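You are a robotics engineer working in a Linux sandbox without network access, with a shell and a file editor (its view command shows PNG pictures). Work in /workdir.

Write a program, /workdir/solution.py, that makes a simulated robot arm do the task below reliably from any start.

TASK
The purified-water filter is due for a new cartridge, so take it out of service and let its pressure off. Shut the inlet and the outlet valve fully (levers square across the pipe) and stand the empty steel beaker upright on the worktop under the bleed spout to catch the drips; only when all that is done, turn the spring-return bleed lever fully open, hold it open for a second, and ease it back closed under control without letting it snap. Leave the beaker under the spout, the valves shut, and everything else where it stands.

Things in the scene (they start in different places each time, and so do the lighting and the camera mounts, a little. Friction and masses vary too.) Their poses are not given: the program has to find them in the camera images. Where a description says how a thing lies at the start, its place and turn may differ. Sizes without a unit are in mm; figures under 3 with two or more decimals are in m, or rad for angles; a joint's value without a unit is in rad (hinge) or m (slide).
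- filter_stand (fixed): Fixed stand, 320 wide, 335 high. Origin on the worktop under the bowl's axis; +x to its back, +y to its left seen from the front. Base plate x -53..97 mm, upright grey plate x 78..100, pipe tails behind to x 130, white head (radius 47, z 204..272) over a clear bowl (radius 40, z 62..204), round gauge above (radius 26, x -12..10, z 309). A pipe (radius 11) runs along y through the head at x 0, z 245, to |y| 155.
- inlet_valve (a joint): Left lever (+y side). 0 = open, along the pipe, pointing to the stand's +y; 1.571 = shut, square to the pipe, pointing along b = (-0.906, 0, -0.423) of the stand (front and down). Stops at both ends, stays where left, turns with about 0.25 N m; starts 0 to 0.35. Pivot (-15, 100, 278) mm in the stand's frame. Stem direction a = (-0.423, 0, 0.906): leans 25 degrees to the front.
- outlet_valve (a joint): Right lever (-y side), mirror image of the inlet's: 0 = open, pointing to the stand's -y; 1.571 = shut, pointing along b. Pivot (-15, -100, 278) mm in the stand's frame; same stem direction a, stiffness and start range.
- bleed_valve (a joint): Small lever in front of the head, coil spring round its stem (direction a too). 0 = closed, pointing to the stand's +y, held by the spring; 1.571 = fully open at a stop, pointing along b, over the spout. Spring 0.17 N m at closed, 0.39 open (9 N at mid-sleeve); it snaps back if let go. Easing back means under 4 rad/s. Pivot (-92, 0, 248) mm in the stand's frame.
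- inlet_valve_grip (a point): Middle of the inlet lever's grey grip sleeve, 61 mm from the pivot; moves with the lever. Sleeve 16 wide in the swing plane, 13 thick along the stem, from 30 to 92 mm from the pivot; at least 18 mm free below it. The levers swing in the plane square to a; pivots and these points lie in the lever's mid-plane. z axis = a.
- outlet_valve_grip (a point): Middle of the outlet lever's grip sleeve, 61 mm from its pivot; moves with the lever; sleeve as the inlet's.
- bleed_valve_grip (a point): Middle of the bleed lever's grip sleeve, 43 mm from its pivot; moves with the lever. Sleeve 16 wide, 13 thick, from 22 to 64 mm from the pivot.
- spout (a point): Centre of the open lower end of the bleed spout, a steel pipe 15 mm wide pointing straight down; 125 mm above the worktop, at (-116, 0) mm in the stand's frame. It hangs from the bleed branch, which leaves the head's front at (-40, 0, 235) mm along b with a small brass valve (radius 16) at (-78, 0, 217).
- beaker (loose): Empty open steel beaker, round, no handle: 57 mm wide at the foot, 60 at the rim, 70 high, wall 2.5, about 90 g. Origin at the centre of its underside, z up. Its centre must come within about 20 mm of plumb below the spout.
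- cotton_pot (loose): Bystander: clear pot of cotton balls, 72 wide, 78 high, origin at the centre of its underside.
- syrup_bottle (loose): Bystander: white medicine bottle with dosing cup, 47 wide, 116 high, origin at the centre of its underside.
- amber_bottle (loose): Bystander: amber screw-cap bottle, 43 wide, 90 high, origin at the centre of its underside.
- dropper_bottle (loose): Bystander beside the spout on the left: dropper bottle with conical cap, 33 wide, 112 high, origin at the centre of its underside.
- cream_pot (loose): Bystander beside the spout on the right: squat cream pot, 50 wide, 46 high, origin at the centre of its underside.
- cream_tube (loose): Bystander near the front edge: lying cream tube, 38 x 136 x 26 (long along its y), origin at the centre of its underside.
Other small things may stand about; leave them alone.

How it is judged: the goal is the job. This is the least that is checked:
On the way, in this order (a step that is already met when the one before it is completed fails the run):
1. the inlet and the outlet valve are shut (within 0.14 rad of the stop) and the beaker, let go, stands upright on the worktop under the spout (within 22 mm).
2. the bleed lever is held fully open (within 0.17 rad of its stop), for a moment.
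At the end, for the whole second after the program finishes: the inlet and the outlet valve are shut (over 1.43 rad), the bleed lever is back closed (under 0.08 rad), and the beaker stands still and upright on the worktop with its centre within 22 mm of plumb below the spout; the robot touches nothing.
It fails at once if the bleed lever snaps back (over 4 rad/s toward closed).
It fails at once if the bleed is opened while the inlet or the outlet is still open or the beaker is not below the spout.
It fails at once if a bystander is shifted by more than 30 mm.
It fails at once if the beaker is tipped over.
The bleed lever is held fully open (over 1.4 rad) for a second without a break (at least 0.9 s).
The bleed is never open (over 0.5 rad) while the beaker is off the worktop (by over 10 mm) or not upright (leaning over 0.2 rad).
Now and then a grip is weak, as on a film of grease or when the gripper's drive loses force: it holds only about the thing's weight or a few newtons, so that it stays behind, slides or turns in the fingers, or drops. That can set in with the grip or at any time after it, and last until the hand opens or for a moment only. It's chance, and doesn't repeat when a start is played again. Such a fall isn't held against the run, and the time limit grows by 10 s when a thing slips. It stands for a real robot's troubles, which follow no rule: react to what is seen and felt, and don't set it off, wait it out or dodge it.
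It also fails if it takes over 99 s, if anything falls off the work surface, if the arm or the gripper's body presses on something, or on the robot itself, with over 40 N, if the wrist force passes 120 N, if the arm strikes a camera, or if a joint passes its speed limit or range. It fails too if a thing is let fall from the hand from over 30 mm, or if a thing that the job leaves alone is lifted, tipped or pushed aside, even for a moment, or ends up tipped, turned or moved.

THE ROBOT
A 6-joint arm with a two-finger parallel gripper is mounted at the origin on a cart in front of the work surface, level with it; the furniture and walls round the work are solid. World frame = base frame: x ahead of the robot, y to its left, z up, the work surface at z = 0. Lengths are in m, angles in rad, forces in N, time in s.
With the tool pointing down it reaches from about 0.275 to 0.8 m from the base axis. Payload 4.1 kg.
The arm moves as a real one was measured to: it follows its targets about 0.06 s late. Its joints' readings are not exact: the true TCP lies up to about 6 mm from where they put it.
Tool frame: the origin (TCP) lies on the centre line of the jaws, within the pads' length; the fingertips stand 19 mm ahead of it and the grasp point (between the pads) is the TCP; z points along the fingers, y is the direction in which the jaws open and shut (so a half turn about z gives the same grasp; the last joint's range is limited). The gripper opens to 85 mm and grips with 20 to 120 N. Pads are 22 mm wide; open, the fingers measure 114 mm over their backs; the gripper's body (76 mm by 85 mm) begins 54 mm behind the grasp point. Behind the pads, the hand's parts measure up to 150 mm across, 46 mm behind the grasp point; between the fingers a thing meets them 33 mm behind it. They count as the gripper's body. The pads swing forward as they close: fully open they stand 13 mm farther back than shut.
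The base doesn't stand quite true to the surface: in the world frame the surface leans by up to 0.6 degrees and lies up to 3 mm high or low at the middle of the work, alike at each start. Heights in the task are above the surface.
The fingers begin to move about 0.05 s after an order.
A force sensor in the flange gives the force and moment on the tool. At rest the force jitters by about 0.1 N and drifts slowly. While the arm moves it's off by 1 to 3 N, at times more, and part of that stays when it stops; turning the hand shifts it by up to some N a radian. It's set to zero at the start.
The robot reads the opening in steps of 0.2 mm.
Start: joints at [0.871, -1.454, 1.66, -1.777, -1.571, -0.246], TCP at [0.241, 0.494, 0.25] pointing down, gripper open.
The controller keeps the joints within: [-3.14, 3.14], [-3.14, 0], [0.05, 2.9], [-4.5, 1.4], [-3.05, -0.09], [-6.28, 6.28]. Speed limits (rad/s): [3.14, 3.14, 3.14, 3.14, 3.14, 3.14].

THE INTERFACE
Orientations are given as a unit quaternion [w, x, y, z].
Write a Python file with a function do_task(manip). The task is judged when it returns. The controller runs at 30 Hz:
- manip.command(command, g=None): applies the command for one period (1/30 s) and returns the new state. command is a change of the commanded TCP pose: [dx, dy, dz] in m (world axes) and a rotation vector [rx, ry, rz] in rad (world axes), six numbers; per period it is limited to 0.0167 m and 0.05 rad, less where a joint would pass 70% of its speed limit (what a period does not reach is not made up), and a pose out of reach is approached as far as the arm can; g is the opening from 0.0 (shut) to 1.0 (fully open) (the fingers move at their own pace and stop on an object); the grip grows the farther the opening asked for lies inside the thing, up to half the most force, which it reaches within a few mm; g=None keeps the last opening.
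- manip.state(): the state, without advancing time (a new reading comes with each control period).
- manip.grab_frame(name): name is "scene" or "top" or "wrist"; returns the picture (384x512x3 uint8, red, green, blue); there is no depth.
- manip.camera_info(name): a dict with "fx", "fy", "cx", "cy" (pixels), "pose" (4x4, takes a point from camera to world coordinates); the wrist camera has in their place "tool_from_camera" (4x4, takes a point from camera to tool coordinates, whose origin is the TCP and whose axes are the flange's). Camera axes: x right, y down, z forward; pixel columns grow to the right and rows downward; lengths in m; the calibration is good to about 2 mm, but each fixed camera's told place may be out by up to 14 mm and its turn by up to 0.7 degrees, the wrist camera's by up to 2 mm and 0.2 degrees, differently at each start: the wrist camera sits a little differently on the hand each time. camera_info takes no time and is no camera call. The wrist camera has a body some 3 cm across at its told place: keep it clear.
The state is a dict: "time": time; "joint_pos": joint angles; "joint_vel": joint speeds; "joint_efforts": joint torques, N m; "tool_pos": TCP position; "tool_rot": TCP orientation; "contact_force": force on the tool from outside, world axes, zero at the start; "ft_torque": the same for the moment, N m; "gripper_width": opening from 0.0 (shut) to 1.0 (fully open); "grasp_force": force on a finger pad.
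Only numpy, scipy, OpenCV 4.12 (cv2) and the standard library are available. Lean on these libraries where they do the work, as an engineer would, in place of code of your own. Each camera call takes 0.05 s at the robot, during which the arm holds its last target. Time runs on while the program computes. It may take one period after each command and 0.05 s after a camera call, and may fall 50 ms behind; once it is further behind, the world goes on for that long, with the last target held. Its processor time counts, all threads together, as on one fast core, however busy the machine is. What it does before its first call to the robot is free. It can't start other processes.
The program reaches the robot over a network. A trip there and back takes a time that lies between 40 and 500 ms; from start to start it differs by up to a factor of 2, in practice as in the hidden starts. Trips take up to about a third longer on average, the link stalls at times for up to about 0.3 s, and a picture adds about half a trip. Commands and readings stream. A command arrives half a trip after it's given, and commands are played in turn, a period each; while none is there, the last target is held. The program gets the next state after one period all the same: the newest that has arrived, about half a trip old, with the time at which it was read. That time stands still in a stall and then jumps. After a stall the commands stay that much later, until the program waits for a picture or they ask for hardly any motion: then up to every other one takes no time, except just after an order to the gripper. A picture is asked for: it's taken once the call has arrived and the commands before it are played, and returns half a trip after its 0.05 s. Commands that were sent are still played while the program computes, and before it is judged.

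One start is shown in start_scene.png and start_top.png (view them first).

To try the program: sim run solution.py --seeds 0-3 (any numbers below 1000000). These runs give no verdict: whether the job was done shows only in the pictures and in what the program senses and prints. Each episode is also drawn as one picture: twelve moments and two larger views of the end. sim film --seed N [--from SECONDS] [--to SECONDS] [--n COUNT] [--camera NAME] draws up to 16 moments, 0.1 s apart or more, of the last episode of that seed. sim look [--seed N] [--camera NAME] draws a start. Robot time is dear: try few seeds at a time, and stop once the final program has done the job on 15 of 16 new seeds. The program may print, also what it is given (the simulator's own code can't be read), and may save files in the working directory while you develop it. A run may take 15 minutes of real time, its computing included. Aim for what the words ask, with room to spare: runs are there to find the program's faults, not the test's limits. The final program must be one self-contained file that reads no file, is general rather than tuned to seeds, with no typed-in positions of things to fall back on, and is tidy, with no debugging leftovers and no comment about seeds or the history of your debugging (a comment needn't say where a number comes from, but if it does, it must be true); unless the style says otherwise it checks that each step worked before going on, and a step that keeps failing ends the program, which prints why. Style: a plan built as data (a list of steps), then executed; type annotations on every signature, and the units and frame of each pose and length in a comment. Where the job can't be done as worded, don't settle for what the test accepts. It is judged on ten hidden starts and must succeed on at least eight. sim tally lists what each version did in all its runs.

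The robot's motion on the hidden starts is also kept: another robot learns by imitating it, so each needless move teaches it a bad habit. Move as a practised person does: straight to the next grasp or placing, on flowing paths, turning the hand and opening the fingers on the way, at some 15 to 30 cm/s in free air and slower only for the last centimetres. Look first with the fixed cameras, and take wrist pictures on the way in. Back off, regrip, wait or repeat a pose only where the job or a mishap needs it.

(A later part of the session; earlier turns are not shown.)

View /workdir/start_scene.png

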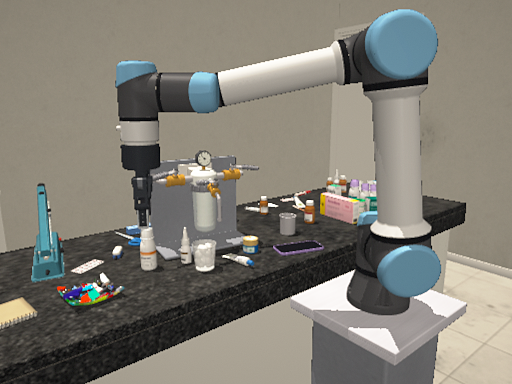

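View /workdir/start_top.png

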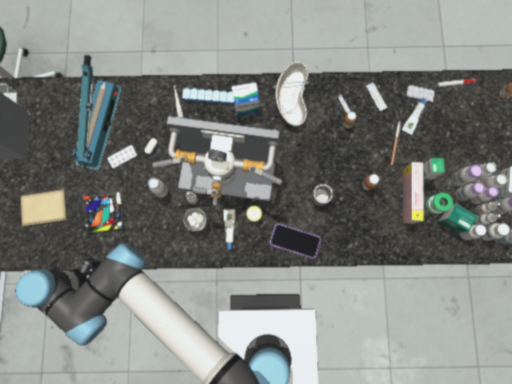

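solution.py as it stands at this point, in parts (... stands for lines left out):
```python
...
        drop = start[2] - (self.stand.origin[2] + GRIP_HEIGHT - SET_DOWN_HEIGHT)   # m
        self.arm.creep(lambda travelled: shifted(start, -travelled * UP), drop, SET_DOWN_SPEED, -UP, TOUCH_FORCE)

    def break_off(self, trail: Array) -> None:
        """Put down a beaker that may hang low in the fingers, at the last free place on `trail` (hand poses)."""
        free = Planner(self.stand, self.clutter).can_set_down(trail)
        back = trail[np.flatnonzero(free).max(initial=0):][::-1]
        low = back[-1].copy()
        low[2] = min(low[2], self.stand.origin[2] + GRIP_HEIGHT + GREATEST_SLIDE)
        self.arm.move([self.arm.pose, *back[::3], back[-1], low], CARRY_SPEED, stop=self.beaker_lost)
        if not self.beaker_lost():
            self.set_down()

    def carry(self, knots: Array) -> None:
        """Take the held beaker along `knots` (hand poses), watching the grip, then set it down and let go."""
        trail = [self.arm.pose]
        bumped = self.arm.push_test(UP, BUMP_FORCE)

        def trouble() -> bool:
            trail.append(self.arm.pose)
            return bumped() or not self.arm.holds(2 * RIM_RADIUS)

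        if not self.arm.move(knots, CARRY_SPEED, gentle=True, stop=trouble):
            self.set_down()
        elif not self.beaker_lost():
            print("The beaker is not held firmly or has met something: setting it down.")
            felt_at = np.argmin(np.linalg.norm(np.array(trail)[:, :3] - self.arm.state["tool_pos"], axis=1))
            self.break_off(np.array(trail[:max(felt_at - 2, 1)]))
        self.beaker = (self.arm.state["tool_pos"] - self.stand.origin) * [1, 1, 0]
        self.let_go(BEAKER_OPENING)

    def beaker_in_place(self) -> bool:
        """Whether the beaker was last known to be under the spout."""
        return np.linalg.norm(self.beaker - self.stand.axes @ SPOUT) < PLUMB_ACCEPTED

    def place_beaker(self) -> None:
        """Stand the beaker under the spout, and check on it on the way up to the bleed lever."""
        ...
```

```bash
cd /workdir; python - <<'E'
s=open('solution.py').read()
a=s.index('    def break_off');b=s.index('    def beaker_in_place')
s=s[:a]+'''    def break_off(self, trail: Array) -> None:
        """Put down a beaker that may hang low in the fingers, at the last free place on `trail` (hand poses)."""
        free = Planner(self.stand, self.clutter).can_set_down(trail)
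        back = trail[np.flatnonzero(free).max(initial=0):][::-1]
        low = back[-1].copy()
        low[2] = min(low[2], self.stand.origin[2] + GRIP_HEIGHT + GREATEST_SLIDE)
        self.arm.move([self.arm.pose, *back[::3], back[-1], low], CARRY_SPEED, gentle=True, stop=self.beaker_lost)
        if not self.beaker_lost():
            self.set_down()

    def carry(self, knots: Array) -> None:
        """Take the held beaker along `knots` (hand poses), watching the grip, then set it down and let go."""
        trail = [self.arm.pose]
        bumped = self.arm.push_test(UP, BUMP_FORCE)

        def trouble() -> bool:
            trail.append(self.arm.pose)
            return bumped() or not self.arm.holds(2 * RIM_RADIUS)

        if not self.arm.move(knots, CARRY_SPEED, gentle=True, stop=trouble):
            self.set_down()
        elif not self.beaker_lost():
            print("The beaker is not held firmly or has met something: setting it down.")
            poses = np.array(trail)
            if self.arm.holds(2 * RIM_RADIUS):   # a bump: go back to before it
                felt_at = np.argmin(np.linalg.norm(poses[:, :3] - self.arm.state["tool_pos"], axis=1))
                poses = poses[:max(felt_at - 2, 1)]
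            self.break_off(poses)
        self.beaker = (self.arm.state["tool_pos"] - self.stand.origin) * [1, 1, 0]
        self.let_go(BEAKER_OPENING)

'''+s[b:]
open('solution.py','w').write(s)
E
cat solution.py; awk 'length>120{print FILENAME": "FNR}' solution.py
```

```bash
cd /workdir; sed -n '215,480p' solution.py
```

```text
"""Take a water filter out of service: shut both valves, set the beaker under the spout, bleed it.

Units are m, rad, N and s throughout; image coordinates are in pixels. Frames:
  world  the robot's base frame: x ahead, y left, z up.
  stand  origin on the worktop under the bowl's axis, x to the stand's back, y to its left, z up.
  tool   origin at the TCP, z along the fingers, y along the jaws, x toward the wrist camera.
A hand pose is [x, y, z, heading, tilt, spin]: the TCP in the world frame (m), the azimuth that the
fingers lean toward, their lean from straight down, and the hand's turn about their axis (rad).
"""
from __future__ import annotations

import itertools
from collections import deque
from dataclasses import dataclass, replace
from typing import Any, Callable

import cv2
import numpy as np
from scipy.interpolate import BSpline
from scipy.ndimage import map_coordinates
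from scipy.optimize import least_squares
from scipy.spatial.transform import Rotation

Array = np.ndarray
State = dict[str, Any]

# ---------------------------------------------------------------------------------- the things

UP = np.array([0.0, 0.0, 1.0])                 # unit vector, world and stand frame
LEFT = np.array([0.0, 1.0, 0.0])               # unit vector, stand frame
STEM = np.array([-0.423, 0.0, 0.906])          # unit vector, stand frame: the levers' axis
FRONT = np.array([-0.906, 0.0, -0.423])        # unit vector, stand frame: a lever at its far stop
STEM_TILT = float(np.arctan2(-STEM[0], STEM[2]))   # rad, from the vertical
QUARTER = np.pi / 2                            # rad, a lever's travel
SLEEVE_WIDTH = 0.016                           # m
SPOUT = np.array([-0.116, 0.0, 0.0])           # m, stand frame: the worktop plumb below the spout
BEAKER_HEIGHT, RIM_WIDTH = 0.070, 0.0035       # m
RIM_RADIUS, FOOT_RADIUS = 0.030, 0.0285        # m


def circle(radius: float, count: int) -> Array:
    """Points (m) on a circle about the origin in the xy plane."""
    turn = np.linspace(0, 2 * np.pi, count, endpoint=False)
    return radius * np.c_[np.cos(turn), np.sin(turn), np.zeros(count)]


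def barrel(centre: list[float], axis: Array, half_length: float, radius: float) -> Array:
    """Points on both end circles of a cylinder that lies square to the stems (m, stand frame)."""
    ring = circle(radius, 36) @ np.array([STEM, np.cross(axis, STEM), axis])
    return np.vstack([ring - half_length * axis, ring + half_length * axis]) + centre


@dataclass(frozen=True)
class Valve:
    name: str
    pivot: Array    # m, stand frame
    side: float     # +1 if the lever at angle 0 points to the stand's +y, -1 if to its -y
    reach: float    # m, from the pivot to where the sleeve is gripped
    brass: Array    # m, stand frame: points that outline the brass body

    def lever(self, angle: float | Array) -> Array:
        """Unit vector along the lever (stand frame) at `angle` (rad)."""
        angle = np.asarray(angle)[..., None]
        return self.side * np.cos(angle) * LEFT + np.sin(angle) * FRONT

    def tangent(self, angle: float | Array) -> Array:
        """Unit vector (stand frame) in which the sleeve moves as `angle` (rad) grows."""
        return self.lever(np.asarray(angle) + QUARTER)


INLET = Valve("inlet", np.array([-0.015, 0.1, 0.278]), 1, 0.058, barrel([0, 0.1, 0.245], LEFT, 0.0288, 0.018))
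OUTLET = Valve("outlet", np.array([-0.015, -0.1, 0.278]), -1, 0.058, barrel([0, -0.1, 0.245], LEFT, 0.0288, 0.018))
BLEED = Valve("bleed", np.array([-0.092, 0.0, 0.248]), 1, 0.045, barrel([-0.078, 0, 0.217], FRONT, 0.0205, 0.015))

# The stand's solid shape with both valves shut (m, stand frame). Rods are (end, end, radius).
STAND_RODS = np.array([
    [-0.116, 0, 0.131, -0.116, 0, 0.195, 0.009],          # spout
    [-0.040, 0, 0.235, -0.105, 0, 0.205, 0.016],          # bleed branch
    [-0.092, 0, 0.248, -0.092, 0.058, 0.248, 0.012],      # bleed lever
    [0, 0, 0.090, 0, 0, 0.245, 0.048],                    # bowl and head
    [0, 0, 0.290, 0, 0, 0.309, 0.028],                    # gauge
    [0, -0.152, 0.245, 0, 0.152, 0.245, 0.018],           # pipe and valve bodies
    [0, 0.155, 0.245, 0.1, 0.155, 0.245, 0.014],          # pipe tails
    [0, -0.155, 0.245, 0.1, -0.155, 0.245, 0.014],
    [-0.015, 0.1, 0.278, -0.093, 0.1, 0.242, 0.010],      # shut levers
    [-0.015, -0.1, 0.278, -0.093, -0.1, 0.242, 0.010],
])
# Boxes are (low corner, high corner): the base plate, and the upright plate with the pipes behind it.
STAND_BOXES = np.array([[[-0.053, -0.16, 0], [0.097, 0.16, 0.012]], [[0.078, -0.16, 0], [0.13, 0.16, 0.335]]])
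PHONE_HEIGHT, TUBE_HEIGHT, POT_HEIGHT, TALL_HEIGHT = 0.012, 0.026, 0.046, 0.118   # m

# ----------------------------------------------------------------------------------- the robot

PERIOD = 1 / 30                                # s
FULL_OPENING = 0.085                           # m
LEVER_OPENING, BEAKER_OPENING = 0.040, 0.078   # m, between the pads on the way in and out
LEVER_SQUEEZE, BEAKER_SQUEEZE = 0.0012, 0.012  # m, how far inside the thing the jaws are ordered
GRIP_HEIGHT = 0.048                            # m, of the TCP above the beaker's underside
SHOULDER_HEIGHT, UPPER_ARM, FOREARM = 0.163, 0.425, 0.392       # m
WRIST_SIDE, WRIST_LINK, HAND_LENGTH = 0.134, 0.100, 0.2544      # m
ELBOW_LIMIT = 2.9                              # rad
MAX_TURN_RATE, MAX_JOINT_RATE = 1.35, 1.8      # rad/s
FREE_SPEED, CARRY_SPEED, NEAR_SPEED = 0.28, 0.20, 0.07          # m/s
MAX_SWERVE = 1.0                               # m/s^2
MAX_LEAD = 0.0035                              # m, of the order over the reading while feeling for contact
RAMP_TIME = 0.3                                # s, from rest to full speed

# Balls (x, y, z, radius; m, tool frame) that cover the hand, opened for the beaker, and the wrist.
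HAND_BALLS = np.array(
    [[0, s * y, z, r] for s in (-1, 1)
     for y, z, r in ((0.043, 0.0, 0.012), (0.046, -0.022, 0.014), (0.055, -0.046, 0.019), (0.036, -0.070, 0.020))]
    + [[x, y, -0.066, 0.012] for x in (-0.026, 0.026) for y in (-0.016, 0.0, 0.016)]
    + [[0, 0, z, 0.042] for z in (-0.095, -0.130, -0.170, -0.210)]
    + [[0.066, -0.012, -0.124, 0.022]])
WRIST_RADIUS, UPPER_ARM_RADIUS, BASE_RADIUS = 0.048, 0.055, 0.075   # m


class StepFailed(Exception):
    """A step's check failed; the step may be tried again."""


class GiveUp(Exception):
    """The job cannot go on safely."""


# ------------------------------------------------------------------------------------ geometry

def hand_axes(poses: Array) -> Array:
    """World-from-tool rotation matrices of hand poses."""
    angles = poses[..., 3:].reshape(-1, 3) * [1, -1, 1]
    return (Rotation.from_euler("ZYZ", angles).as_matrix() * [1, -1, -1]).reshape(*poses.shape[:-1], 3, 3)


def shifted(pose: Array, offset: Array) -> Array:
    """Hand poses moved by `offset` (m, world frame)."""
    return pose + np.concatenate([offset, np.zeros_like(offset)], axis=-1)


def backed_off(pose: Array, distance: float) -> Array:
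    """Hand poses drawn back by `distance` (m) along the fingers."""
    return shifted(pose, -distance * hand_axes(pose)[..., 2])


def spline(knots: Array, count: int) -> Array:
    """`count` poses along the smooth curve from the first to the last of `knots`, drawn toward the others."""
    size = knots.shape[-2]
    degree = min(3, size - 1)
    breaks = np.r_[np.zeros(degree), np.linspace(0, 1, size - degree + 1), np.ones(degree)]
    return BSpline.design_matrix(np.linspace(0, 1, count), breaks, degree).toarray() @ knots


def rod_distance(points: Array, start: Array, end: Array) -> Array:
    """Distance (m) from points to a line segment given in the same frame."""
    along, offset = end - start, points - start
    share = np.clip(np.einsum("...i,...i", offset, along) / np.einsum("...i,...i", along, along), 0, 1)
    offset = offset - share[..., None] * along
    return np.sqrt(np.einsum("...i,...i", offset, offset))


@dataclass(frozen=True)
class Stand:
    origin: Array   # m, world frame
    yaw: float      # rad, about the world's z

    @property
    def axes(self) -> Array:
        """World-from-stand rotation matrix."""
        return Rotation.from_rotvec(self.yaw * UP).as_matrix()

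    def to_world(self, points: Array) -> Array:
        """Points (m) from the stand frame to the world frame."""
        return points @ self.axes.T + self.origin

    def pose(self, point: Array, spin: float | Array) -> Array:
        """Hand poses with the TCP at `point` (m, stand frame), the fingers along the stems, and `spin` (rad)."""
        angles = np.stack(np.broadcast_arrays(self.yaw, STEM_TILT, spin), axis=-1)
        return np.concatenate([self.to_world(point), angles], axis=-1)

    def lever_pose(self, valve: Valve, angle: float | Array) -> Array:
        """Hand poses that hold the lever at `angle` (rad), the camera over the pivot's side."""
        point = valve.pivot + valve.reach * valve.lever(angle) + 0.002 * STEM
        return self.pose(point, valve.side * (np.asarray(angle) - QUARTER))

    def distance(self, points: Array) -> Array:
        """Distance (m) from points (m, world frame) to the stand."""
        local = (points - self.origin) @ self.axes
        gaps = [rod_distance(local, rod[:3], rod[3:6]) - rod[6] for rod in STAND_RODS]
        for low, high in STAND_BOXES:
            outside = local - np.clip(local, low, high)
            gaps.append(np.sqrt(np.einsum("...i,...i", outside, outside)))
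        return np.min(gaps, axis=0)


@dataclass(frozen=True)
class Posture:
    joints: Array    # rad, the first five joints
    fold: Array      # m, by how much the arm could still fold or swing in toward its base
    wrist: Array     # m, world frame: centres of the balls that cover the wrist
    shoulder: Array  # m, world frame: the upper arm's two ends
    elbow: Array


def posture(poses: Array) -> Posture:
    """The arm's elbow-up inverse kinematics for hand poses."""
    fingers = hand_axes(poses)[..., 2]
    outer = poses[..., :3] - HAND_LENGTH * fingers
    radius = np.hypot(outer[..., 0], outer[..., 1])
    pan = np.arctan2(outer[..., 1], outer[..., 0]) - np.arcsin(np.minimum(WRIST_SIDE / radius, 1))
    ahead = np.stack([np.cos(pan), np.sin(pan), 0 * pan], axis=-1)
    side = np.cross(UP, ahead)
    link = np.cross(fingers, side)
    link /= np.linalg.norm(link, axis=-1, keepdims=True)
    inner = outer - WRIST_LINK * link
    out, rise = (inner * ahead).sum(-1), inner[..., 2] - SHOULDER_HEIGHT
    span = np.hypot(out, rise)
    bend = np.arccos(np.clip((span**2 - UPPER_ARM**2 - FOREARM**2) / (2 * UPPER_ARM * FOREARM), -1, 1))
    lift = np.arctan2(rise, out) + np.arctan2(FOREARM * np.sin(bend), UPPER_ARM + FOREARM * np.cos(bend))
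    pitch = np.arctan2(link[..., 2], (link * ahead).sum(-1))
    joints = np.stack([pan, -lift, bend, lift - bend - pitch - QUARTER, -np.arccos((fingers * side).sum(-1))], -1)
    shoulder = SHOULDER_HEIGHT * UP + WRIST_SIDE * side
    elbow = shoulder + UPPER_ARM * (np.cos(lift)[..., None] * ahead + np.sin(lift)[..., None] * UP)
    wrist = np.stack([outer, outer - 0.05 * fingers, inner, inner - WRIST_SIDE * side], axis=-2)
    fold = np.minimum((ELBOW_LIMIT - bend) * FOREARM / 2, (radius - WRIST_SIDE - 0.02) / 2)
    return Posture(joints, fold, wrist, shoulder, elbow)


# -------------------------------------------------------------------------------------- vision

MAP_STEP = 0.0025                              # m


@dataclass(frozen=True)
class View:
    image: Array    # RGB
    focal: Array    # pixels
    centre: Array   # pixels
    pose: Array     # 4x4, camera frame to world frame (m)

    def project(self, points: Array) -> Array:
        """Pixels of points (m, world frame)."""
        local = (points - self.pose[:3, 3]) @ self.pose[:3, :3]
        return local[..., :2] / local[..., 2:] * self.focal + self.centre

    def point_at(self, pixel: Array, height: float) -> Array:
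        """The point (m, world frame) seen at a pixel, if its z is `height` (m)."""
        ray = self.pose[:3, :3] @ np.r_[(pixel - self.centre) / self.focal, 1]
        return self.pose[:3, 3] + ray * (height - self.pose[2, 3]) / ray[2]

    def sample(self, layer: Array, points: Array) -> Array:
        """Values of a one-channel image where points (m, world frame) appear."""
        pixels = self.project(points).reshape(len(points), -1, 2).astype(np.float32)
        values = cv2.remap(layer, pixels, None, cv2.INTER_LINEAR, borderMode=cv2.BORDER_REPLICATE)
        return values.reshape(points.shape[:-1])

    def log_brightness(self, blur: float) -> Array:
        """Brightness on a log scale, so that an edge counts alike in light and shade; `blur` in pixels."""
        grey = cv2.cvtColor(self.image, cv2.COLOR_RGB2GRAY).astype(np.float32)
        return np.log(cv2.GaussianBlur(grey, (0, 0), blur) + 20)

    def brass(self, saturation: int) -> Array:
        """Mask of the brass-coloured pixels."""
        return cv2.inRange(cv2.cvtColor(self.image, cv2.COLOR_RGB2HSV), (14, saturation, 70), (31, 255, 255))


def outline_error(view: View, model: Array, pixels: Array) -> Array:
    """By how many pixels the projected `model` (m, world frame) sticks out past `pixels`, all the way round."""
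    ways = circle(1.0, 48)[:, :2].T
    return (view.project(model) @ ways).max(0) - (pixels @ ways).max(0) - 0.3


def brass_pixels(view: View, mask: Array, model: Array) -> Array:
    """Pixels of the blobs in `mask` whose centres lie on or near `model` (m, world frame)."""
    count, labels, stats, centres = cv2.connectedComponentsWithStats(mask)
    outline = view.project(model)
    middle = outline.mean(0)
    size = np.linalg.norm(outline - middle, axis=1).max()
    near = [i for i in range(1, count)
            if np.linalg.norm(centres[i] - middle) < size and stats[i, cv2.CC_STAT_AREA] > 0.02 * size**2]
    if not near:
        raise StepFailed("no brass valve body is in sight")
    return cv2.convexHull(cv2.findNonZero(np.isin(labels, near).astype(np.uint8)))[:, 0].astype(float)


def find_stand(view: View) -> Stand:
    """The stand, from the three brass valve bodies in the top picture."""
    mask = view.brass(90)
    count, _, stats, centres = cv2.connectedComponentsWithStats(mask)
    height = INLET.brass[:, 2].mean()
    blobs = [view.point_at(centres[i], height) for i in range(1, count) if stats[i, cv2.CC_STAT_AREA] > 30]
    guesses = [Stand((left + right) / 2 - height * UP, np.arctan2(right[0] - left[0], left[1] - right[1]))
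               for left, right in itertools.permutations(blobs, 2)
               if left[1] > right[1] and abs(np.linalg.norm(left - right) - 0.2) < 0.02]
    fits = []
    for guess in guesses:
        try:
            seen = [(valve, brass_pixels(view, mask, guess.to_world(valve.brass))) for valve in (INLET, OUTLET, BLEED)]
        except StepFailed:
            continue

        def error(x: Array) -> Array:
            stand = Stand(np.r_[x[:2], 0], x[2])
< truncated lines 302-742 >
...cent) + rise

        return test

    def creep(self, path: Callable[[float], Array], length: float, speed: float, way: Array, rise: float) -> bool:
        """Feel along `path` (m travelled -> hand pose) for up to `length` (m) at `speed` (m/s); True on contact.

        Contact is a `rise` (N) in the force against `way` (unit vector, world axes). The order never gets far
        ahead of the measured pose, which bounds the push when the link is slow or stalls.
        """
        touched = self.push_test(-way, rise)
        travelled, deadline = 0.0, self.state["time"] + 3 * length / speed + 1
        while travelled < length and self.state["time"] < deadline:
            lead = (self.pose[:3] - self.state["tool_pos"]) @ way   # m
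            travelled += speed * PERIOD * np.clip(2 * (1 - lead / MAX_LEAD), 0, 1)
            self.step(path(travelled))
            if touched():
                return True
        return self.wait(0.3, touched)

    def holds(self, size: float) -> bool:
        """Whether the pads press on something about `size` (m) wide."""
        return self.state["grasp_force"] > 8 and abs(self.width - size) < 0.006

    def grip(self, size: float, squeeze: float) -> bool:
        """Close on a thing `size` (m) wide, ordering `squeeze` (m) less; True once it is held."""
        self.step(self.pose, size - squeeze)
        return self.wait(1.2, lambda: self.holds(size))

    def release(self, opening: float) -> None:
        """Open to `opening` (m) and wait until the pads have let go."""
        clear = min(self.width + 0.004, opening - 0.001)   # m
        self.step(self.pose, opening)
        if not self.wait(1.5, lambda: self.width > clear):
            raise GiveUp("the gripper does not open")

    def look(self, camera: str) -> View:
        """A picture with the camera's pose."""
        image, info = self.manip.grab_frame(camera), self.manip.camera_info(camera)
        self.state = self.manip.state()
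        if "pose" in info:
            pose = np.asarray(info["pose"])
        else:
            tool = np.vstack([np.c_[self.axes, self.state["tool_pos"]], [0, 0, 0, 1]])
            pose = tool @ info["tool_from_camera"]
        return View(image, np.array([info["fx"], info["fy"]]), np.array([info["cx"], info["cy"]]), pose)


# ------------------------------------------------------------------------------------- the job

SWING_RATE, EASE_RATE, FEEL_RATE = 1.2, 0.9, 0.25  # rad/s of a lever: swung, eased shut, and near a stop
FEEL_ZONE = 0.06                               # rad before a stop is expected, where feeling for it begins
STOP_GIVE = 0.02                               # rad, how far the hand turns on before a stop is felt
STOP_FORCE, TOUCH_FORCE = 7.0, 3.0             # N, the rises that tell a lever's stop and the worktop
GIVE_FORCE, GIVE_RATE = 6.0, 0.00012           # N of pull that is put up with; m/s given way per N beyond it
BUMP_FORCE = 12.0                              # N, the rise that tells that the carried beaker has met something
GREATEST_SLIDE = 0.035                         # m, how far the beaker can sink in the fingers and still be held
SET_DOWN_SPEED = 0.018                         # m/s
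BLEED_TIME = 1.05                              # s
PLUMB_ACCEPTED = 0.021                         # m


class Job:
    """What is known of the scene, and the actions that the plan is made of."""

    stand: Stand       # as last seen
    beaker: Array      # m, world axes: the beaker's foot, from the stand's origin
    clutter: Clutter
    draft: Fetch | None   # the beaker's journey as planned before setting off
    free_force: Array     # N, tool frame: the force reading just before the lever was gripped
    give: Array           # m, tool frame: how far the hand has given way to the held lever

    def __init__(self, manip: Any) -> None:
        self.arm = Arm(manip)
        self.way_out: list[Array] = []   # hand poses that lead clear of whatever was last let go

    def departure(self) -> list[Array]:
        """The first knots of the next free move."""
        knots, self.way_out = [self.arm.pose, *self.way_out], []
        return knots

    def let_go(self, opening: float) -> None:
        """Open the hand to `opening` (m); the next move first draws the fingers straight back."""
        self.arm.release(opening)
        self.way_out = [backed_off(self.arm.pose, distance) for distance in (0.03, 0.06)]

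    def survey(self) -> None:
        """Find the stand, the beaker and the other things in the top picture."""
        view = self.arm.look("top")
        self.stand = find_stand(view)
        beaker = find_beaker(view, self.stand)
        self.clutter = map_clutter(view, self.stand, beaker)
        self.beaker = beaker - self.stand.origin
        self.draft = Planner(self.stand, self.clutter).fetch(beaker)

    def grip_lever(self, valve: Valve, angle: float) -> None:
        """Come down on the lever, which stands at `angle` (rad), and take hold of its sleeve."""
        grasp = self.stand.lever_pose(valve, angle)
        self.arm.move([self.arm.pose, backed_off(grasp, 0.05), grasp], gentle=True, opening=LEVER_OPENING)
        self.free_force, self.give = self.arm.state["contact_force"] @ self.arm.axes, np.zeros(3)
        if not self.arm.grip(SLEEVE_WIDTH, LEVER_SQUEEZE):
            self.let_go(LEVER_OPENING)
            raise StepFailed(f"the {valve.name} lever is not held")

    def lever_angle(self, valve: Valve) -> float:
        """The angle (rad) of the lever in the hand, by the measured TCP."""
        local = (self.arm.state["tool_pos"] - self.stand.to_world(valve.pivot)) @ self.stand.axes
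        return float(np.arctan2(local @ FRONT, valve.side * local @ LEFT))

    def turned_to(self, valve: Valve, angle: float) -> Array:
        """The next hand pose, with the held lever at `angle` (rad); call it once a period.

        The pivot is known only to a few mm, so the hand gives way to a pull along the lever or its stem.
        """
        load = (self.arm.state["contact_force"] @ self.arm.axes - self.free_force) * [1, 0, 1]   # N, tool frame
        self.give += GIVE_RATE * PERIOD * (load - np.clip(load, -GIVE_FORCE, GIVE_FORCE))
        self.give = np.clip(self.give, -0.005, 0.005)
        pose = self.stand.lever_pose(valve, angle)
        return shifted(pose, hand_axes(pose) @ self.give)

    def swing(self, valve: Valve, end: float, rate: float, end_rate: float = 0.0) -> None:
        """Turn the held lever to `end` (rad) at `rate`, slowing to `end_rate` (rad/s)."""
        start = QUARTER + valve.side * self.arm.pose[5]
        path = self.stand.lever_pose(valve, np.linspace(start, end, 200))
        for pose in schedule(path, rate * valve.reach, end_rate / rate):
            self.arm.step(self.turned_to(valve, QUARTER + valve.side * pose[5]))

    def swing_to_stop(self, valve: Valve) -> float | None:
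        """Turn the held lever until its far stop is felt; returns that angle (rad), or None if none is felt there."""
        start = QUARTER - FEEL_ZONE
        self.swing(valve, start, SWING_RATE, FEEL_RATE)
        felt = self.arm.creep(lambda travelled: self.turned_to(valve, start + travelled / valve.reach),
                              3 * FEEL_ZONE * valve.reach, FEEL_RATE * valve.reach,
                              self.stand.axes @ valve.tangent(QUARTER), STOP_FORCE)
        angle = self.lever_angle(valve)
        if not felt or angle < start - FEEL_ZONE / 2:
            return None
        self.swing(valve, angle, SWING_RATE)   # takes off what the link's delay has added to the push
        return angle

    def shut(self, valve: Valve) -> None:
        """Look at a main valve on the way in, grip its lever and swing it to the stop."""
        look = self.stand.pose(valve.pivot + 0.045 * valve.lever(0.2) + 0.1 * STEM, -0.35 * valve.side)
        knots = self.departure()
        midway = (knots[-1] + look) / 2
        midway[2] = look[2] + 0.01
        self.arm.move([*knots, midway, look], opening=LEVER_OPENING)
        view = self.arm.look("wrist")
        self.stand = refine_stand(view, self.stand, valve)
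        self.grip_lever(valve, find_lever(view, self.stand, valve))
        stop = self.swing_to_stop(valve)
        self.let_go(LEVER_OPENING)
        if stop is None:
            raise StepFailed(f"the {valve.name} lever was not brought to its stop")

    def grip_beaker(self) -> Array:
        """Look at the beaker on the way in and grip it; returns the knots (hand poses) to carry it along."""
        planner = Planner(self.stand, self.clutter)
        expected = self.stand.origin + self.beaker
        fetch, self.draft = planner.fetch(expected, self.draft), None
        self.arm.move(planner.route(self.departure(), fetch.approach[0]), opening=BEAKER_OPENING)
        found = refine_beaker(self.arm.look("wrist"), expected)
        self.beaker = found - self.stand.origin
        error = found - expected   # m, world axes
        if np.linalg.norm(error) > 0.018:
            raise StepFailed("the beaker stands too far from where the grasp was planned")
        self.arm.move([self.arm.pose, *shifted(fetch.approach[1:], error)], gentle=True)
        if not self.arm.grip(2 * RIM_RADIUS, BEAKER_SQUEEZE):
            self.let_go(BEAKER_OPENING)
            raise StepFailed("the beaker is not held")
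        return shifted(fetch.carry, np.outer([1, 1, 0.6, 0.2, 0, 0], error))

    def beaker_lost(self) -> bool:
        """Whether the jaws have closed past the beaker."""
        return self.arm.width < 2 * FOOT_RADIUS - 0.005

    def set_down(self) -> None:
        """Lower the beaker until the worktop is felt, or just past where it must be."""
        start = self.arm.pose
        drop = start[2] - (self.stand.origin[2] + GRIP_HEIGHT - SET_DOWN_HEIGHT)   # m
        self.arm.creep(lambda travelled: shifted(start, -travelled * UP), drop, SET_DOWN_SPEED, -UP, TOUCH_FORCE)

    def break_off(self, trail: Array) -> None:
        """Put down a beaker that may hang low in the fingers, at the last free place on `trail` (hand poses)."""
        free = Planner(self.stand, self.clutter).can_set_down(trail)
        back = trail[np.flatnonzero(free).max(initial=0):][::-1]
        low = back[-1].copy()
        low[2] = min(low[2], self.stand.origin[2] + GRIP_HEIGHT + GREATEST_SLIDE)
        self.arm.move([self.arm.pose, *back[::3], back[-1], low], CARRY_SPEED, gentle=True, stop=self.beaker_lost)
        if not self.beaker_lost():
            self.set_down()

    def carry(self, knots: Array) -> None:
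        """Take the held beaker along `knots` (hand poses), watching the grip, then set it down and let go."""
        trail = [self.arm.pose]
        bumped = self.arm.push_test(UP, BUMP_FORCE)

        def trouble() -> bool:
            trail.append(self.arm.pose)
            return bumped() or not self.arm.holds(2 * RIM_RADIUS)

        if not self.arm.move(knots, CARRY_SPEED, gentle=True, stop=trouble):
            self.set_down()
        elif not self.beaker_lost():
            print("The beaker is not held firmly or has met something: setting it down.")
            poses = np.array(trail)
            if self.arm.holds(2 * RIM_RADIUS):   # a bump: go back to before it
                felt_at = np.argmin(np.linalg.norm(poses[:, :3] - self.arm.state["tool_pos"], axis=1))
                poses = poses[:max(felt_at - 2, 1)]
            self.break_off(poses)
        self.beaker = (self.arm.state["tool_pos"] - self.stand.origin) * [1, 1, 0]
        self.let_go(BEAKER_OPENING)

    def beaker_in_place(self) -> bool:
        """Whether the beaker was last known to be under the spout."""
        return np.linalg.norm(self.beaker - self.stand.axes @ SPOUT) < PLUMB_ACCEPTED

    def place_beaker(self) -> None:
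        """Stand the beaker under the spout, and check on it on the way up to the bleed lever."""
        if not self.beaker_in_place():
            self.carry(self.grip_beaker())
        if np.linalg.norm(self.beaker - self.stand.axes @ SPOUT) > 1.5 * PLUMB_ACCEPTED:
            raise StepFailed("the beaker slipped on the way")
        look = self.stand.pose(BLEED.pivot + 0.04 * LEFT + 0.045 * FRONT + 0.095 * STEM, -0.45)
        self.arm.move(Planner(self.stand, self.clutter).route(self.departure(), look))
        view = self.arm.look("wrist")
        self.stand = refine_stand(view, self.stand, BLEED)
        self.beaker = refine_beaker(view, self.stand.to_world(SPOUT)) - self.stand.origin
        if not self.beaker_in_place():
            raise StepFailed("the beaker does not stand under the spout")

    def bleed(self) -> None:
        """Open the bleed lever to its stop, hold it there, and ease it back before letting go."""
        self.withdraw()
        self.grip_lever(BLEED, 0.0)
        stop = self.swing_to_stop(BLEED)
        held = stop is not None and not self.arm.wait(BLEED_TIME, lambda: self.arm.width > SLEEVE_WIDTH + 0.005)
        closed = 0.0 if stop is None else min(stop - STOP_GIVE - QUARTER, 0.0)   # rad
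        self.swing(BLEED, closed, EASE_RATE)
        if not self.arm.wait(1.5, lambda: self.lever_angle(BLEED) < closed + 0.03):
            raise GiveUp("the bleed lever does not come back")
        for opening in np.linspace(SLEEVE_WIDTH, SLEEVE_WIDTH + 0.006, 6):   # the spring takes over gently
            self.arm.step(self.arm.pose, opening)
        self.let_go(LEVER_OPENING)
        if not held:
            raise StepFailed("the bleed lever was not held fully open")

    def withdraw(self) -> None:
        """Draw the hand clear of what it last held."""
        if self.way_out:
            self.arm.move(self.departure())


@dataclass(frozen=True)
class Step:
    name: str
    action: Callable[..., None]   # a method of Job; raises StepFailed unless its own checks pass
    arguments: tuple = ()
    tries: int = 3


PLAN = [
    Step("survey the worktop", Job.survey),
    Step("shut the inlet valve", Job.shut, (INLET,)),
    Step("shut the outlet valve", Job.shut, (OUTLET,)),
    Step("stand the beaker under the spout", Job.place_beaker, tries=5),
    Step("bleed the filter", Job.bleed),
    Step("draw the hand clear", Job.withdraw),
]


def execute(job: Job, step: Step) -> None:
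    """Run one step, again if its checks fail, until its tries are used up."""
    for attempt in range(1, step.tries + 1):
        try:
            return step.action(job, *step.arguments)
        except StepFailed as failure:
            print(f"{step.name}, try {attempt}: {failure}")
    raise GiveUp(f"it failed {step.tries} times")


def do_task(manip: Any) -> None:
    cv2.setNumThreads(1)
    job = Job(manip)
    for step in PLAN:
        try:
            execute(job, step)
        except GiveUp as reason:
            print(f"Stopped: could not {step.name}: {reason}.")
            job.withdraw()
            return
    print("Done: both valves are shut, the beaker is under the spout and the filter is bled.")
solution.py: 421
solution.py: 485
solution.py: 623
```

```text
    span = np.hypot(out, rise)
    bend = np.arccos(np.clip((span**2 - UPPER_ARM**2 - FOREARM**2) / (2 * UPPER_ARM * FOREARM), -1, 1))
    lift = np.arctan2(rise, out) + np.arctan2(FOREARM * np.sin(bend), UPPER_ARM + FOREARM * np.cos(bend))
    pitch = np.arctan2(link[..., 2], (link * ahead).sum(-1))
    joints = np.stack([pan, -lift, bend, lift - bend - pitch - QUARTER, -np.arccos((fingers * side).sum(-1))], -1)
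    shoulder = SHOULDER_HEIGHT * UP + WRIST_SIDE * side
    elbow = shoulder + UPPER_ARM * (np.cos(lift)[..., None] * ahead + np.sin(lift)[..., None] * UP)
    wrist = np.stack([outer, outer - 0.05 * fingers, inner, inner - WRIST_SIDE * side], axis=-2)
    fold = np.minimum((ELBOW_LIMIT - bend) * FOREARM / 2, (radius - WRIST_SIDE - 0.02) / 2)
    return Posture(joints, fold, wrist, shoulder, elbow)


# -------------------------------------------------------------------------------------- vision

MAP_STEP = 0.0025                              # m


@dataclass(frozen=True)
class View:
    image: Array    # RGB
    focal: Array    # pixels
    centre: Array   # pixels
    pose: Array     # 4x4, camera frame to world frame (m)

    def project(self, points: Array) -> Array:
        """Pixels of points (m, world frame)."""
        local = (points - self.pose[:3, 3]) @ self.pose[:3, :3]
        return local[..., :2] / local[..., 2:] * self.focal + self.centre

    def point_at(self, pixel: Array, height: float) -> Array:
        """The point (m, world frame) seen at a pixel, if its z is `height` (m)."""
        ray = self.pose[:3, :3] @ np.r_[(pixel - self.centre) / self.focal, 1]
        return self.pose[:3, 3] + ray * (height - self.pose[2, 3]) / ray[2]

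    def sample(self, layer: Array, points: Array) -> Array:
        """Values of a one-channel image where points (m, world frame) appear."""
        pixels = self.project(points).reshape(len(points), -1, 2).astype(np.float32)
        values = cv2.remap(layer, pixels, None, cv2.INTER_LINEAR, borderMode=cv2.BORDER_REPLICATE)
        return values.reshape(points.shape[:-1])

    def log_brightness(self, blur: float) -> Array:
        """Brightness on a log scale, so that an edge counts alike in light and shade; `blur` in pixels."""
        grey = cv2.cvtColor(self.image, cv2.COLOR_RGB2GRAY).astype(np.float32)
        return np.log(cv2.GaussianBlur(grey, (0, 0), blur) + 20)

    def brass(self, saturation: int) -> Array:
        """Mask of the brass-coloured pixels."""
        return cv2.inRange(cv2.cvtColor(self.image, cv2.COLOR_RGB2HSV), (14, saturation, 70), (31, 255, 255))


def outline_error(view: View, model: Array, pixels: Array) -> Array:
    """By how many pixels the projected `model` (m, world frame) sticks out past `pixels`, all the way round."""
    ways = circle(1.0, 48)[:, :2].T
    return (view.project(model) @ ways).max(0) - (pixels @ ways).max(0) - 0.3


def brass_pixels(view: View, mask: Array, model: Array) -> Array:
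    """Pixels of the blobs in `mask` whose centres lie on or near `model` (m, world frame)."""
    count, labels, stats, centres = cv2.connectedComponentsWithStats(mask)
    outline = view.project(model)
    middle = outline.mean(0)
    size = np.linalg.norm(outline - middle, axis=1).max()
    near = [i for i in range(1, count)
            if np.linalg.norm(centres[i] - middle) < size and stats[i, cv2.CC_STAT_AREA] > 0.02 * size**2]
    if not near:
        raise StepFailed("no brass valve body is in sight")
    return cv2.convexHull(cv2.findNonZero(np.isin(labels, near).astype(np.uint8)))[:, 0].astype(float)


def find_stand(view: View) -> Stand:
    """The stand, from the three brass valve bodies in the top picture."""
    mask = view.brass(90)
    count, _, stats, centres = cv2.connectedComponentsWithStats(mask)
    height = INLET.brass[:, 2].mean()
    blobs = [view.point_at(centres[i], height) for i in range(1, count) if stats[i, cv2.CC_STAT_AREA] > 30]
    guesses = [Stand((left + right) / 2 - height * UP, np.arctan2(right[0] - left[0], left[1] - right[1]))
               for left, right in itertools.permutations(blobs, 2)
               if left[1] > right[1] and abs(np.linalg.norm(left - right) - 0.2) < 0.02]
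    fits = []
    for guess in guesses:
        try:
            seen = [(valve, brass_pixels(view, mask, guess.to_world(valve.brass))) for valve in (INLET, OUTLET, BLEED)]
        except StepFailed:
            continue

        def error(x: Array) -> Array:
            stand = Stand(np.r_[x[:2], 0], x[2])
            return np.concatenate([outline_error(view, stand.to_world(v.brass), pixels) for v, pixels in seen])

        fits.append(least_squares(error, np.r_[guess.origin[:2], guess.yaw], loss="soft_l1", x_scale=0.01, ftol=1e-4))
    best = min(fits, key=lambda fit: fit.cost, default=None)
    if best is None or np.median(np.abs(best.fun)) > 1.5:
        raise StepFailed("the filter stand is not to be seen from above")
    return Stand(np.r_[best.x[:2], 0], best.x[2])


def refine_stand(view: View, stand: Stand, valve: Valve) -> Stand:
    """The stand, moved so that the valve's brass body matches a wrist picture."""
    mask = view.brass(130)
    model = stand.to_world(valve.brass)
    shift = np.zeros(3)   # m, world frame
    for loss in ("soft_l1", "cauchy"):
        pixels = brass_pixels(view, mask, model + shift)
        fit = least_squares(lambda x: np.r_[outline_error(view, model + x, pixels), x[2] / 0.01],
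                            shift, loss=loss, x_scale=0.001, ftol=1e-4)
        shift = fit.x
    if np.median(np.abs(fit.fun)) > 1.5 or abs(shift[2]) > 0.02:
        raise StepFailed(f"the {valve.name} valve does not match the wrist picture")
    return replace(stand, origin=stand.origin + shift)


def find_lever(view: View, stand: Stand, valve: Valve) -> float:
    """The angle (rad) at which the two sides of a main lever's sleeve show best in a wrist picture."""
    angles = np.arange(-0.06, QUARTER + 0.06, 0.01)
    along = np.linspace(0.035, 0.087, 27)[:, None]   # m from the pivot
    axis = valve.pivot + along * valve.lever(angles)[:, None]
    brightness = view.log_brightness(0.8)

    def band(offset: float) -> Array:
        return view.sample(brightness, stand.to_world(axis + offset * valve.tangent(angles)[:, None]))

    edges = [np.minimum(np.abs(band(s * 0.0062) - band(s * 0.0098)), 0.4).mean(1) for s in (-1, 1)]
    rough = sum(np.abs(np.diff(band(offset), axis=1)).mean(1) for offset in (-0.005, 0.0, 0.005))
    return float(np.clip(angles[np.argmax(np.minimum(*edges) + sum(edges) - 0.5 * rough)], 0, QUARTER))


def grid(centre: Array, half_x: float, half_y: float, step: float) -> Array:
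    """A level grid of points round `centre`, x down the rows (all in m, in the frame of `centre`)."""
    x, y = np.meshgrid(*(step * np.arange(-round(h / step), round(h / step) + 1) for h in (half_x, half_y)),
                       indexing="ij")
    return centre + np.stack([x, y, 0 * x], axis=-1)


def match_beaker(view: View, guess: Array, span: float, step: float, band: float) -> tuple[Array, float]:
    """The foot (m, world frame) near `guess` at which the beaker's edges fit best, and the share of them seen.

    Places within `span` are tried every `step`, comparing the picture `band` to either side of each edge (m).
    The rim is mostly brighter than both sides of it, and the wall than the worktop.
    """
    rim, top = circle(1.0, 32), BEAKER_HEIGHT * UP
    model = np.vstack([circle(RIM_RADIUS, 48) + top, circle(FOOT_RADIUS, 48)])
    hull = model[cv2.convexHull(view.project(guess + model).astype(np.float32), returnPoints=False)[:, 0]]
    hull = np.vstack([np.linspace(a, b, 1 + int(np.linalg.norm(b - a) / 0.007), endpoint=False)
                      for a, b in zip(hull, np.roll(hull, -1, axis=0))])
    sight = guess + hull.mean(0) - view.pose[:3, 3]
    normals = np.cross(np.roll(hull, -1, axis=0) - np.roll(hull, 1, axis=0), sight)
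    normals *= np.sign((normals * (hull - hull.mean(0))).sum(1, keepdims=True))
    normals *= band / np.linalg.norm(normals, axis=1, keepdims=True)
    wall, normals = (part[hull[:, 2] < BEAKER_HEIGHT - 0.001] for part in (hull, normals))
    crest, flank = (RIM_RADIUS - 0.0004) * rim + top, (RIM_WIDTH / 2 + band) * rim
    light, dark = np.vstack([wall - normals, crest, crest]), np.vstack([wall + normals, crest + flank, crest - flank])
    places = grid(guess, span, span, step).reshape(-1, 1, 3)
    brightness = view.log_brightness(500 * band)
    contrast = np.tanh((view.sample(brightness, places + light) - view.sample(brightness, places + dark)) / 0.25)
    best = np.argmax(np.maximum(contrast, -0.3).mean(1))
    return places[best, 0], float((contrast[best] > 0.3).mean())


def refine_beaker(view: View, guess: Array) -> Array:
    """The foot of the upright beaker (m, world frame) in a wrist picture, sought near `guess`, then farther off."""
    for span, needed in ((0.024, 0.62), (0.08, 0.7)):   # m, and the share of the edges that must show
        rough, _ = match_beaker(view, guess, span, 0.002, 0.002)
        foot, seen = match_beaker(view, rough, 0.004, 0.0005, 0.0012)
        if seen > needed:
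            return foot
    raise StepFailed("the beaker is not to be seen standing upright")


def worktop_grid(stand: Stand) -> Array:
    """The points (m, world frame) at which the worktop round the stand is mapped."""
    return grid(stand.origin * [1, 0, 1] - [0.1, 0, 0], 0.34, 0.55, MAP_STEP)


def find_beaker(view: View, stand: Stand) -> Array:
    """The beaker's foot (m, world frame), from the top picture.

    Its rim is a ring that is brighter than the dark worktop all round, and than the inner wall on one side.
    """
    points = worktop_grid(stand)
    flat = view.sample(view.log_brightness(0.3), points + BEAKER_HEIGHT * UP)

    def ring(radius: float) -> Array:
        return np.stack([cv2.warpAffine(flat, np.array([[1, 0, -y], [0, 1, -x]]), flat.shape[::-1],
                                        borderMode=cv2.BORDER_REPLICATE)
                         for x, y, _ in circle(radius / MAP_STEP, 16)], axis=-1)

    rim, around = ring(RIM_RADIUS - 0.0005), ring(RIM_RADIUS + 0.0065)
    outer = np.clip(rim - around, -0.3, 0.45).mean(-1)
    inner = np.sort(np.minimum(rim - ring(RIM_RADIUS - 0.007), 0.15), axis=-1)[..., -5:].mean(-1)
    score = outer + inner - np.maximum(around.mean(-1) - np.median(flat) - 0.2, 0)
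    if score.max() < 0.45:
        raise StepFailed("the beaker is not to be seen from above")
    return points[np.unravel_index(np.argmax(score), score.shape)]


@dataclass(frozen=True)
class Clutter:
    corner: Array                # m, stand's origin to the map's first cell, world axes
    layers: dict[float, Array]   # height (m) -> signed distance (m) to the footprints of things that high

    def distance(self, offsets: Array) -> Array:
        """Distance (m) to the nearest thing from points given as offsets from the stand's origin (m, world axes)."""
        cells = np.moveaxis((offsets - self.corner)[..., :2] / MAP_STEP, -1, 0)
        gaps = []
        for height, layer in self.layers.items():
            beside, above = map_coordinates(layer, cells, order=1, mode="nearest"), offsets[..., 2] - height
            gaps.append(np.hypot(np.maximum(beside, 0), np.maximum(above, 0)) + np.minimum(np.maximum(beside, above), 0))
        return np.min(gaps, axis=0)


def known_things(view: View, stand: Stand, beaker: Array) -> Array:
    """Mask of the top picture: the stand, the beaker at `beaker` (m, world frame), and the floor in front."""
    ball = np.vstack([np.roll(circle(1.0, 12), axis, axis=1) for axis in range(3)])
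    solids = [np.vstack([rod[:3] + rod[6] * ball, rod[3:6] + rod[6] * ball]) for rod in STAND_RODS[:-2]]
    solids += [np.array(list(itertools.product(*(box + [[-0.006], [0.006]]).T))) for box in STAND_BOXES]
    solids += [np.vstack([valve.pivot + 0.01 * ball, valve.pivot + 0.085 * valve.lever(angle) + 0.008 * ball])
               for valve in (INLET, OUTLET) for angle in (0.0, 0.18, 0.35)]
    solids = [stand.to_world(solid) for solid in solids]
    solids.append(beaker + np.vstack([circle(RIM_RADIUS, 16), circle(RIM_RADIUS, 16) + BEAKER_HEIGHT * UP]))
    points = worktop_grid(stand)
    rows = np.median(view.sample(view.log_brightness(1.0), points), axis=1)
    edge = points[np.argmin(np.diff(rows[:len(rows) // 2])), 0, 0] + 0.012   # m, world x of the worktop's front
    solids.append(np.array([[edge, -1, 0], [edge, 1, 0], [0, 1, 0], [0, -1, 0]]))
    mask = np.zeros(view.image.shape[:2], np.uint8)
    for solid in solids:
        cv2.fillConvexPoly(mask, cv2.convexHull(view.project(solid).round().astype(np.int32)), 1)
    return cv2.dilate(mask, np.ones((3, 3), np.uint8)) > 0


def outline_things(view: View, stand: Stand, beaker: Array) -> dict[float, Array]:
    """Masks of the top picture, by height (m), of the other things. What is not recognised counts as tall."""
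    known = known_things(view, stand, beaker)
    value = view.image.max(2)
    red, green, blue = np.moveaxis(cv2.GaussianBlur(view.image.astype(np.float32), (0, 0), 0.7), -1, 0)
    level = np.median(view.sample(value, worktop_grid(stand)))
    worktop = cv2.medianBlur(np.where(known | (value > 1.6 * level), np.uint8(level), value), 41).astype(float)
    pixel_size = view.pose[2, 3] / view.focal[0]   # m on the worktop
    outlines = {height: np.zeros_like(value) for height in (PHONE_HEIGHT, TUBE_HEIGHT, POT_HEIGHT, TALL_HEIGHT)}

    def blobs(mask: Array) -> list[Array]:
        return [c for c in cv2.findContours(np.uint8(mask), cv2.RETR_EXTERNAL, cv2.CHAIN_APPROX_SIMPLE)[0]
                if cv2.contourArea(c) > 15]

    def sides(contour: Array) -> Array:
        return np.sort(cv2.minAreaRect(contour)[1]) * pixel_size

    # A phone's screen is as dark as the worktop; only its purple case shows.
    balance = [np.median(green / (channel + 1)) for channel in (red, blue)]
    purple = (np.minimum(red * balance[0], blue * balance[1]) - green > 0.06 * worktop) & ~known
    for contour in blobs(cv2.morphologyEx(np.uint8(purple), cv2.MORPH_CLOSE, np.ones((5, 5), np.uint8))):
        hull = cv2.fillConvexPoly(np.zeros_like(value), cv2.convexHull(contour), 255)
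        if sides(contour)[1] > 0.1 and np.median(value[hull > 0]) < 1.2 * level:
            outlines[PHONE_HEIGHT] |= cv2.erode(hull, None)   # less the blur round it
            known |= cv2.dilate(hull, None) > 0

    hsv = cv2.cvtColor(view.image, cv2.COLOR_RGB2HSV)
    printed = cv2.inRange(hsv, (30, 70, 50), (118, 255, 255)) > 0   # the tube's green leaf and blue cap
    yellow = cv2.inRange(hsv, (15, 45, 110), (40, 255, 255)) > 0    # the cream pot's lid
    bright = (value > 1.3 * worktop + 18) & ~known
    faint = ((value > 1.2 * worktop + 8) | (hsv[..., 1] > 110)) & ~known
    for contour in blobs(bright):
        blob = cv2.drawContours(np.zeros_like(value), [contour], 0, 255, cv2.FILLED)
        width, length = sides(contour)
        if 0.10 < length < 0.16 and width < 0.05 and printed[blob > 0].sum() > 5:
            outlines[TUBE_HEIGHT] |= blob & np.uint8(255 * (value > (np.median(value[blob > 0]) + worktop) / 2.4))
        elif width > 0.046 and length < 0.068 and yellow[blob > 0].mean() > 0.2:
```

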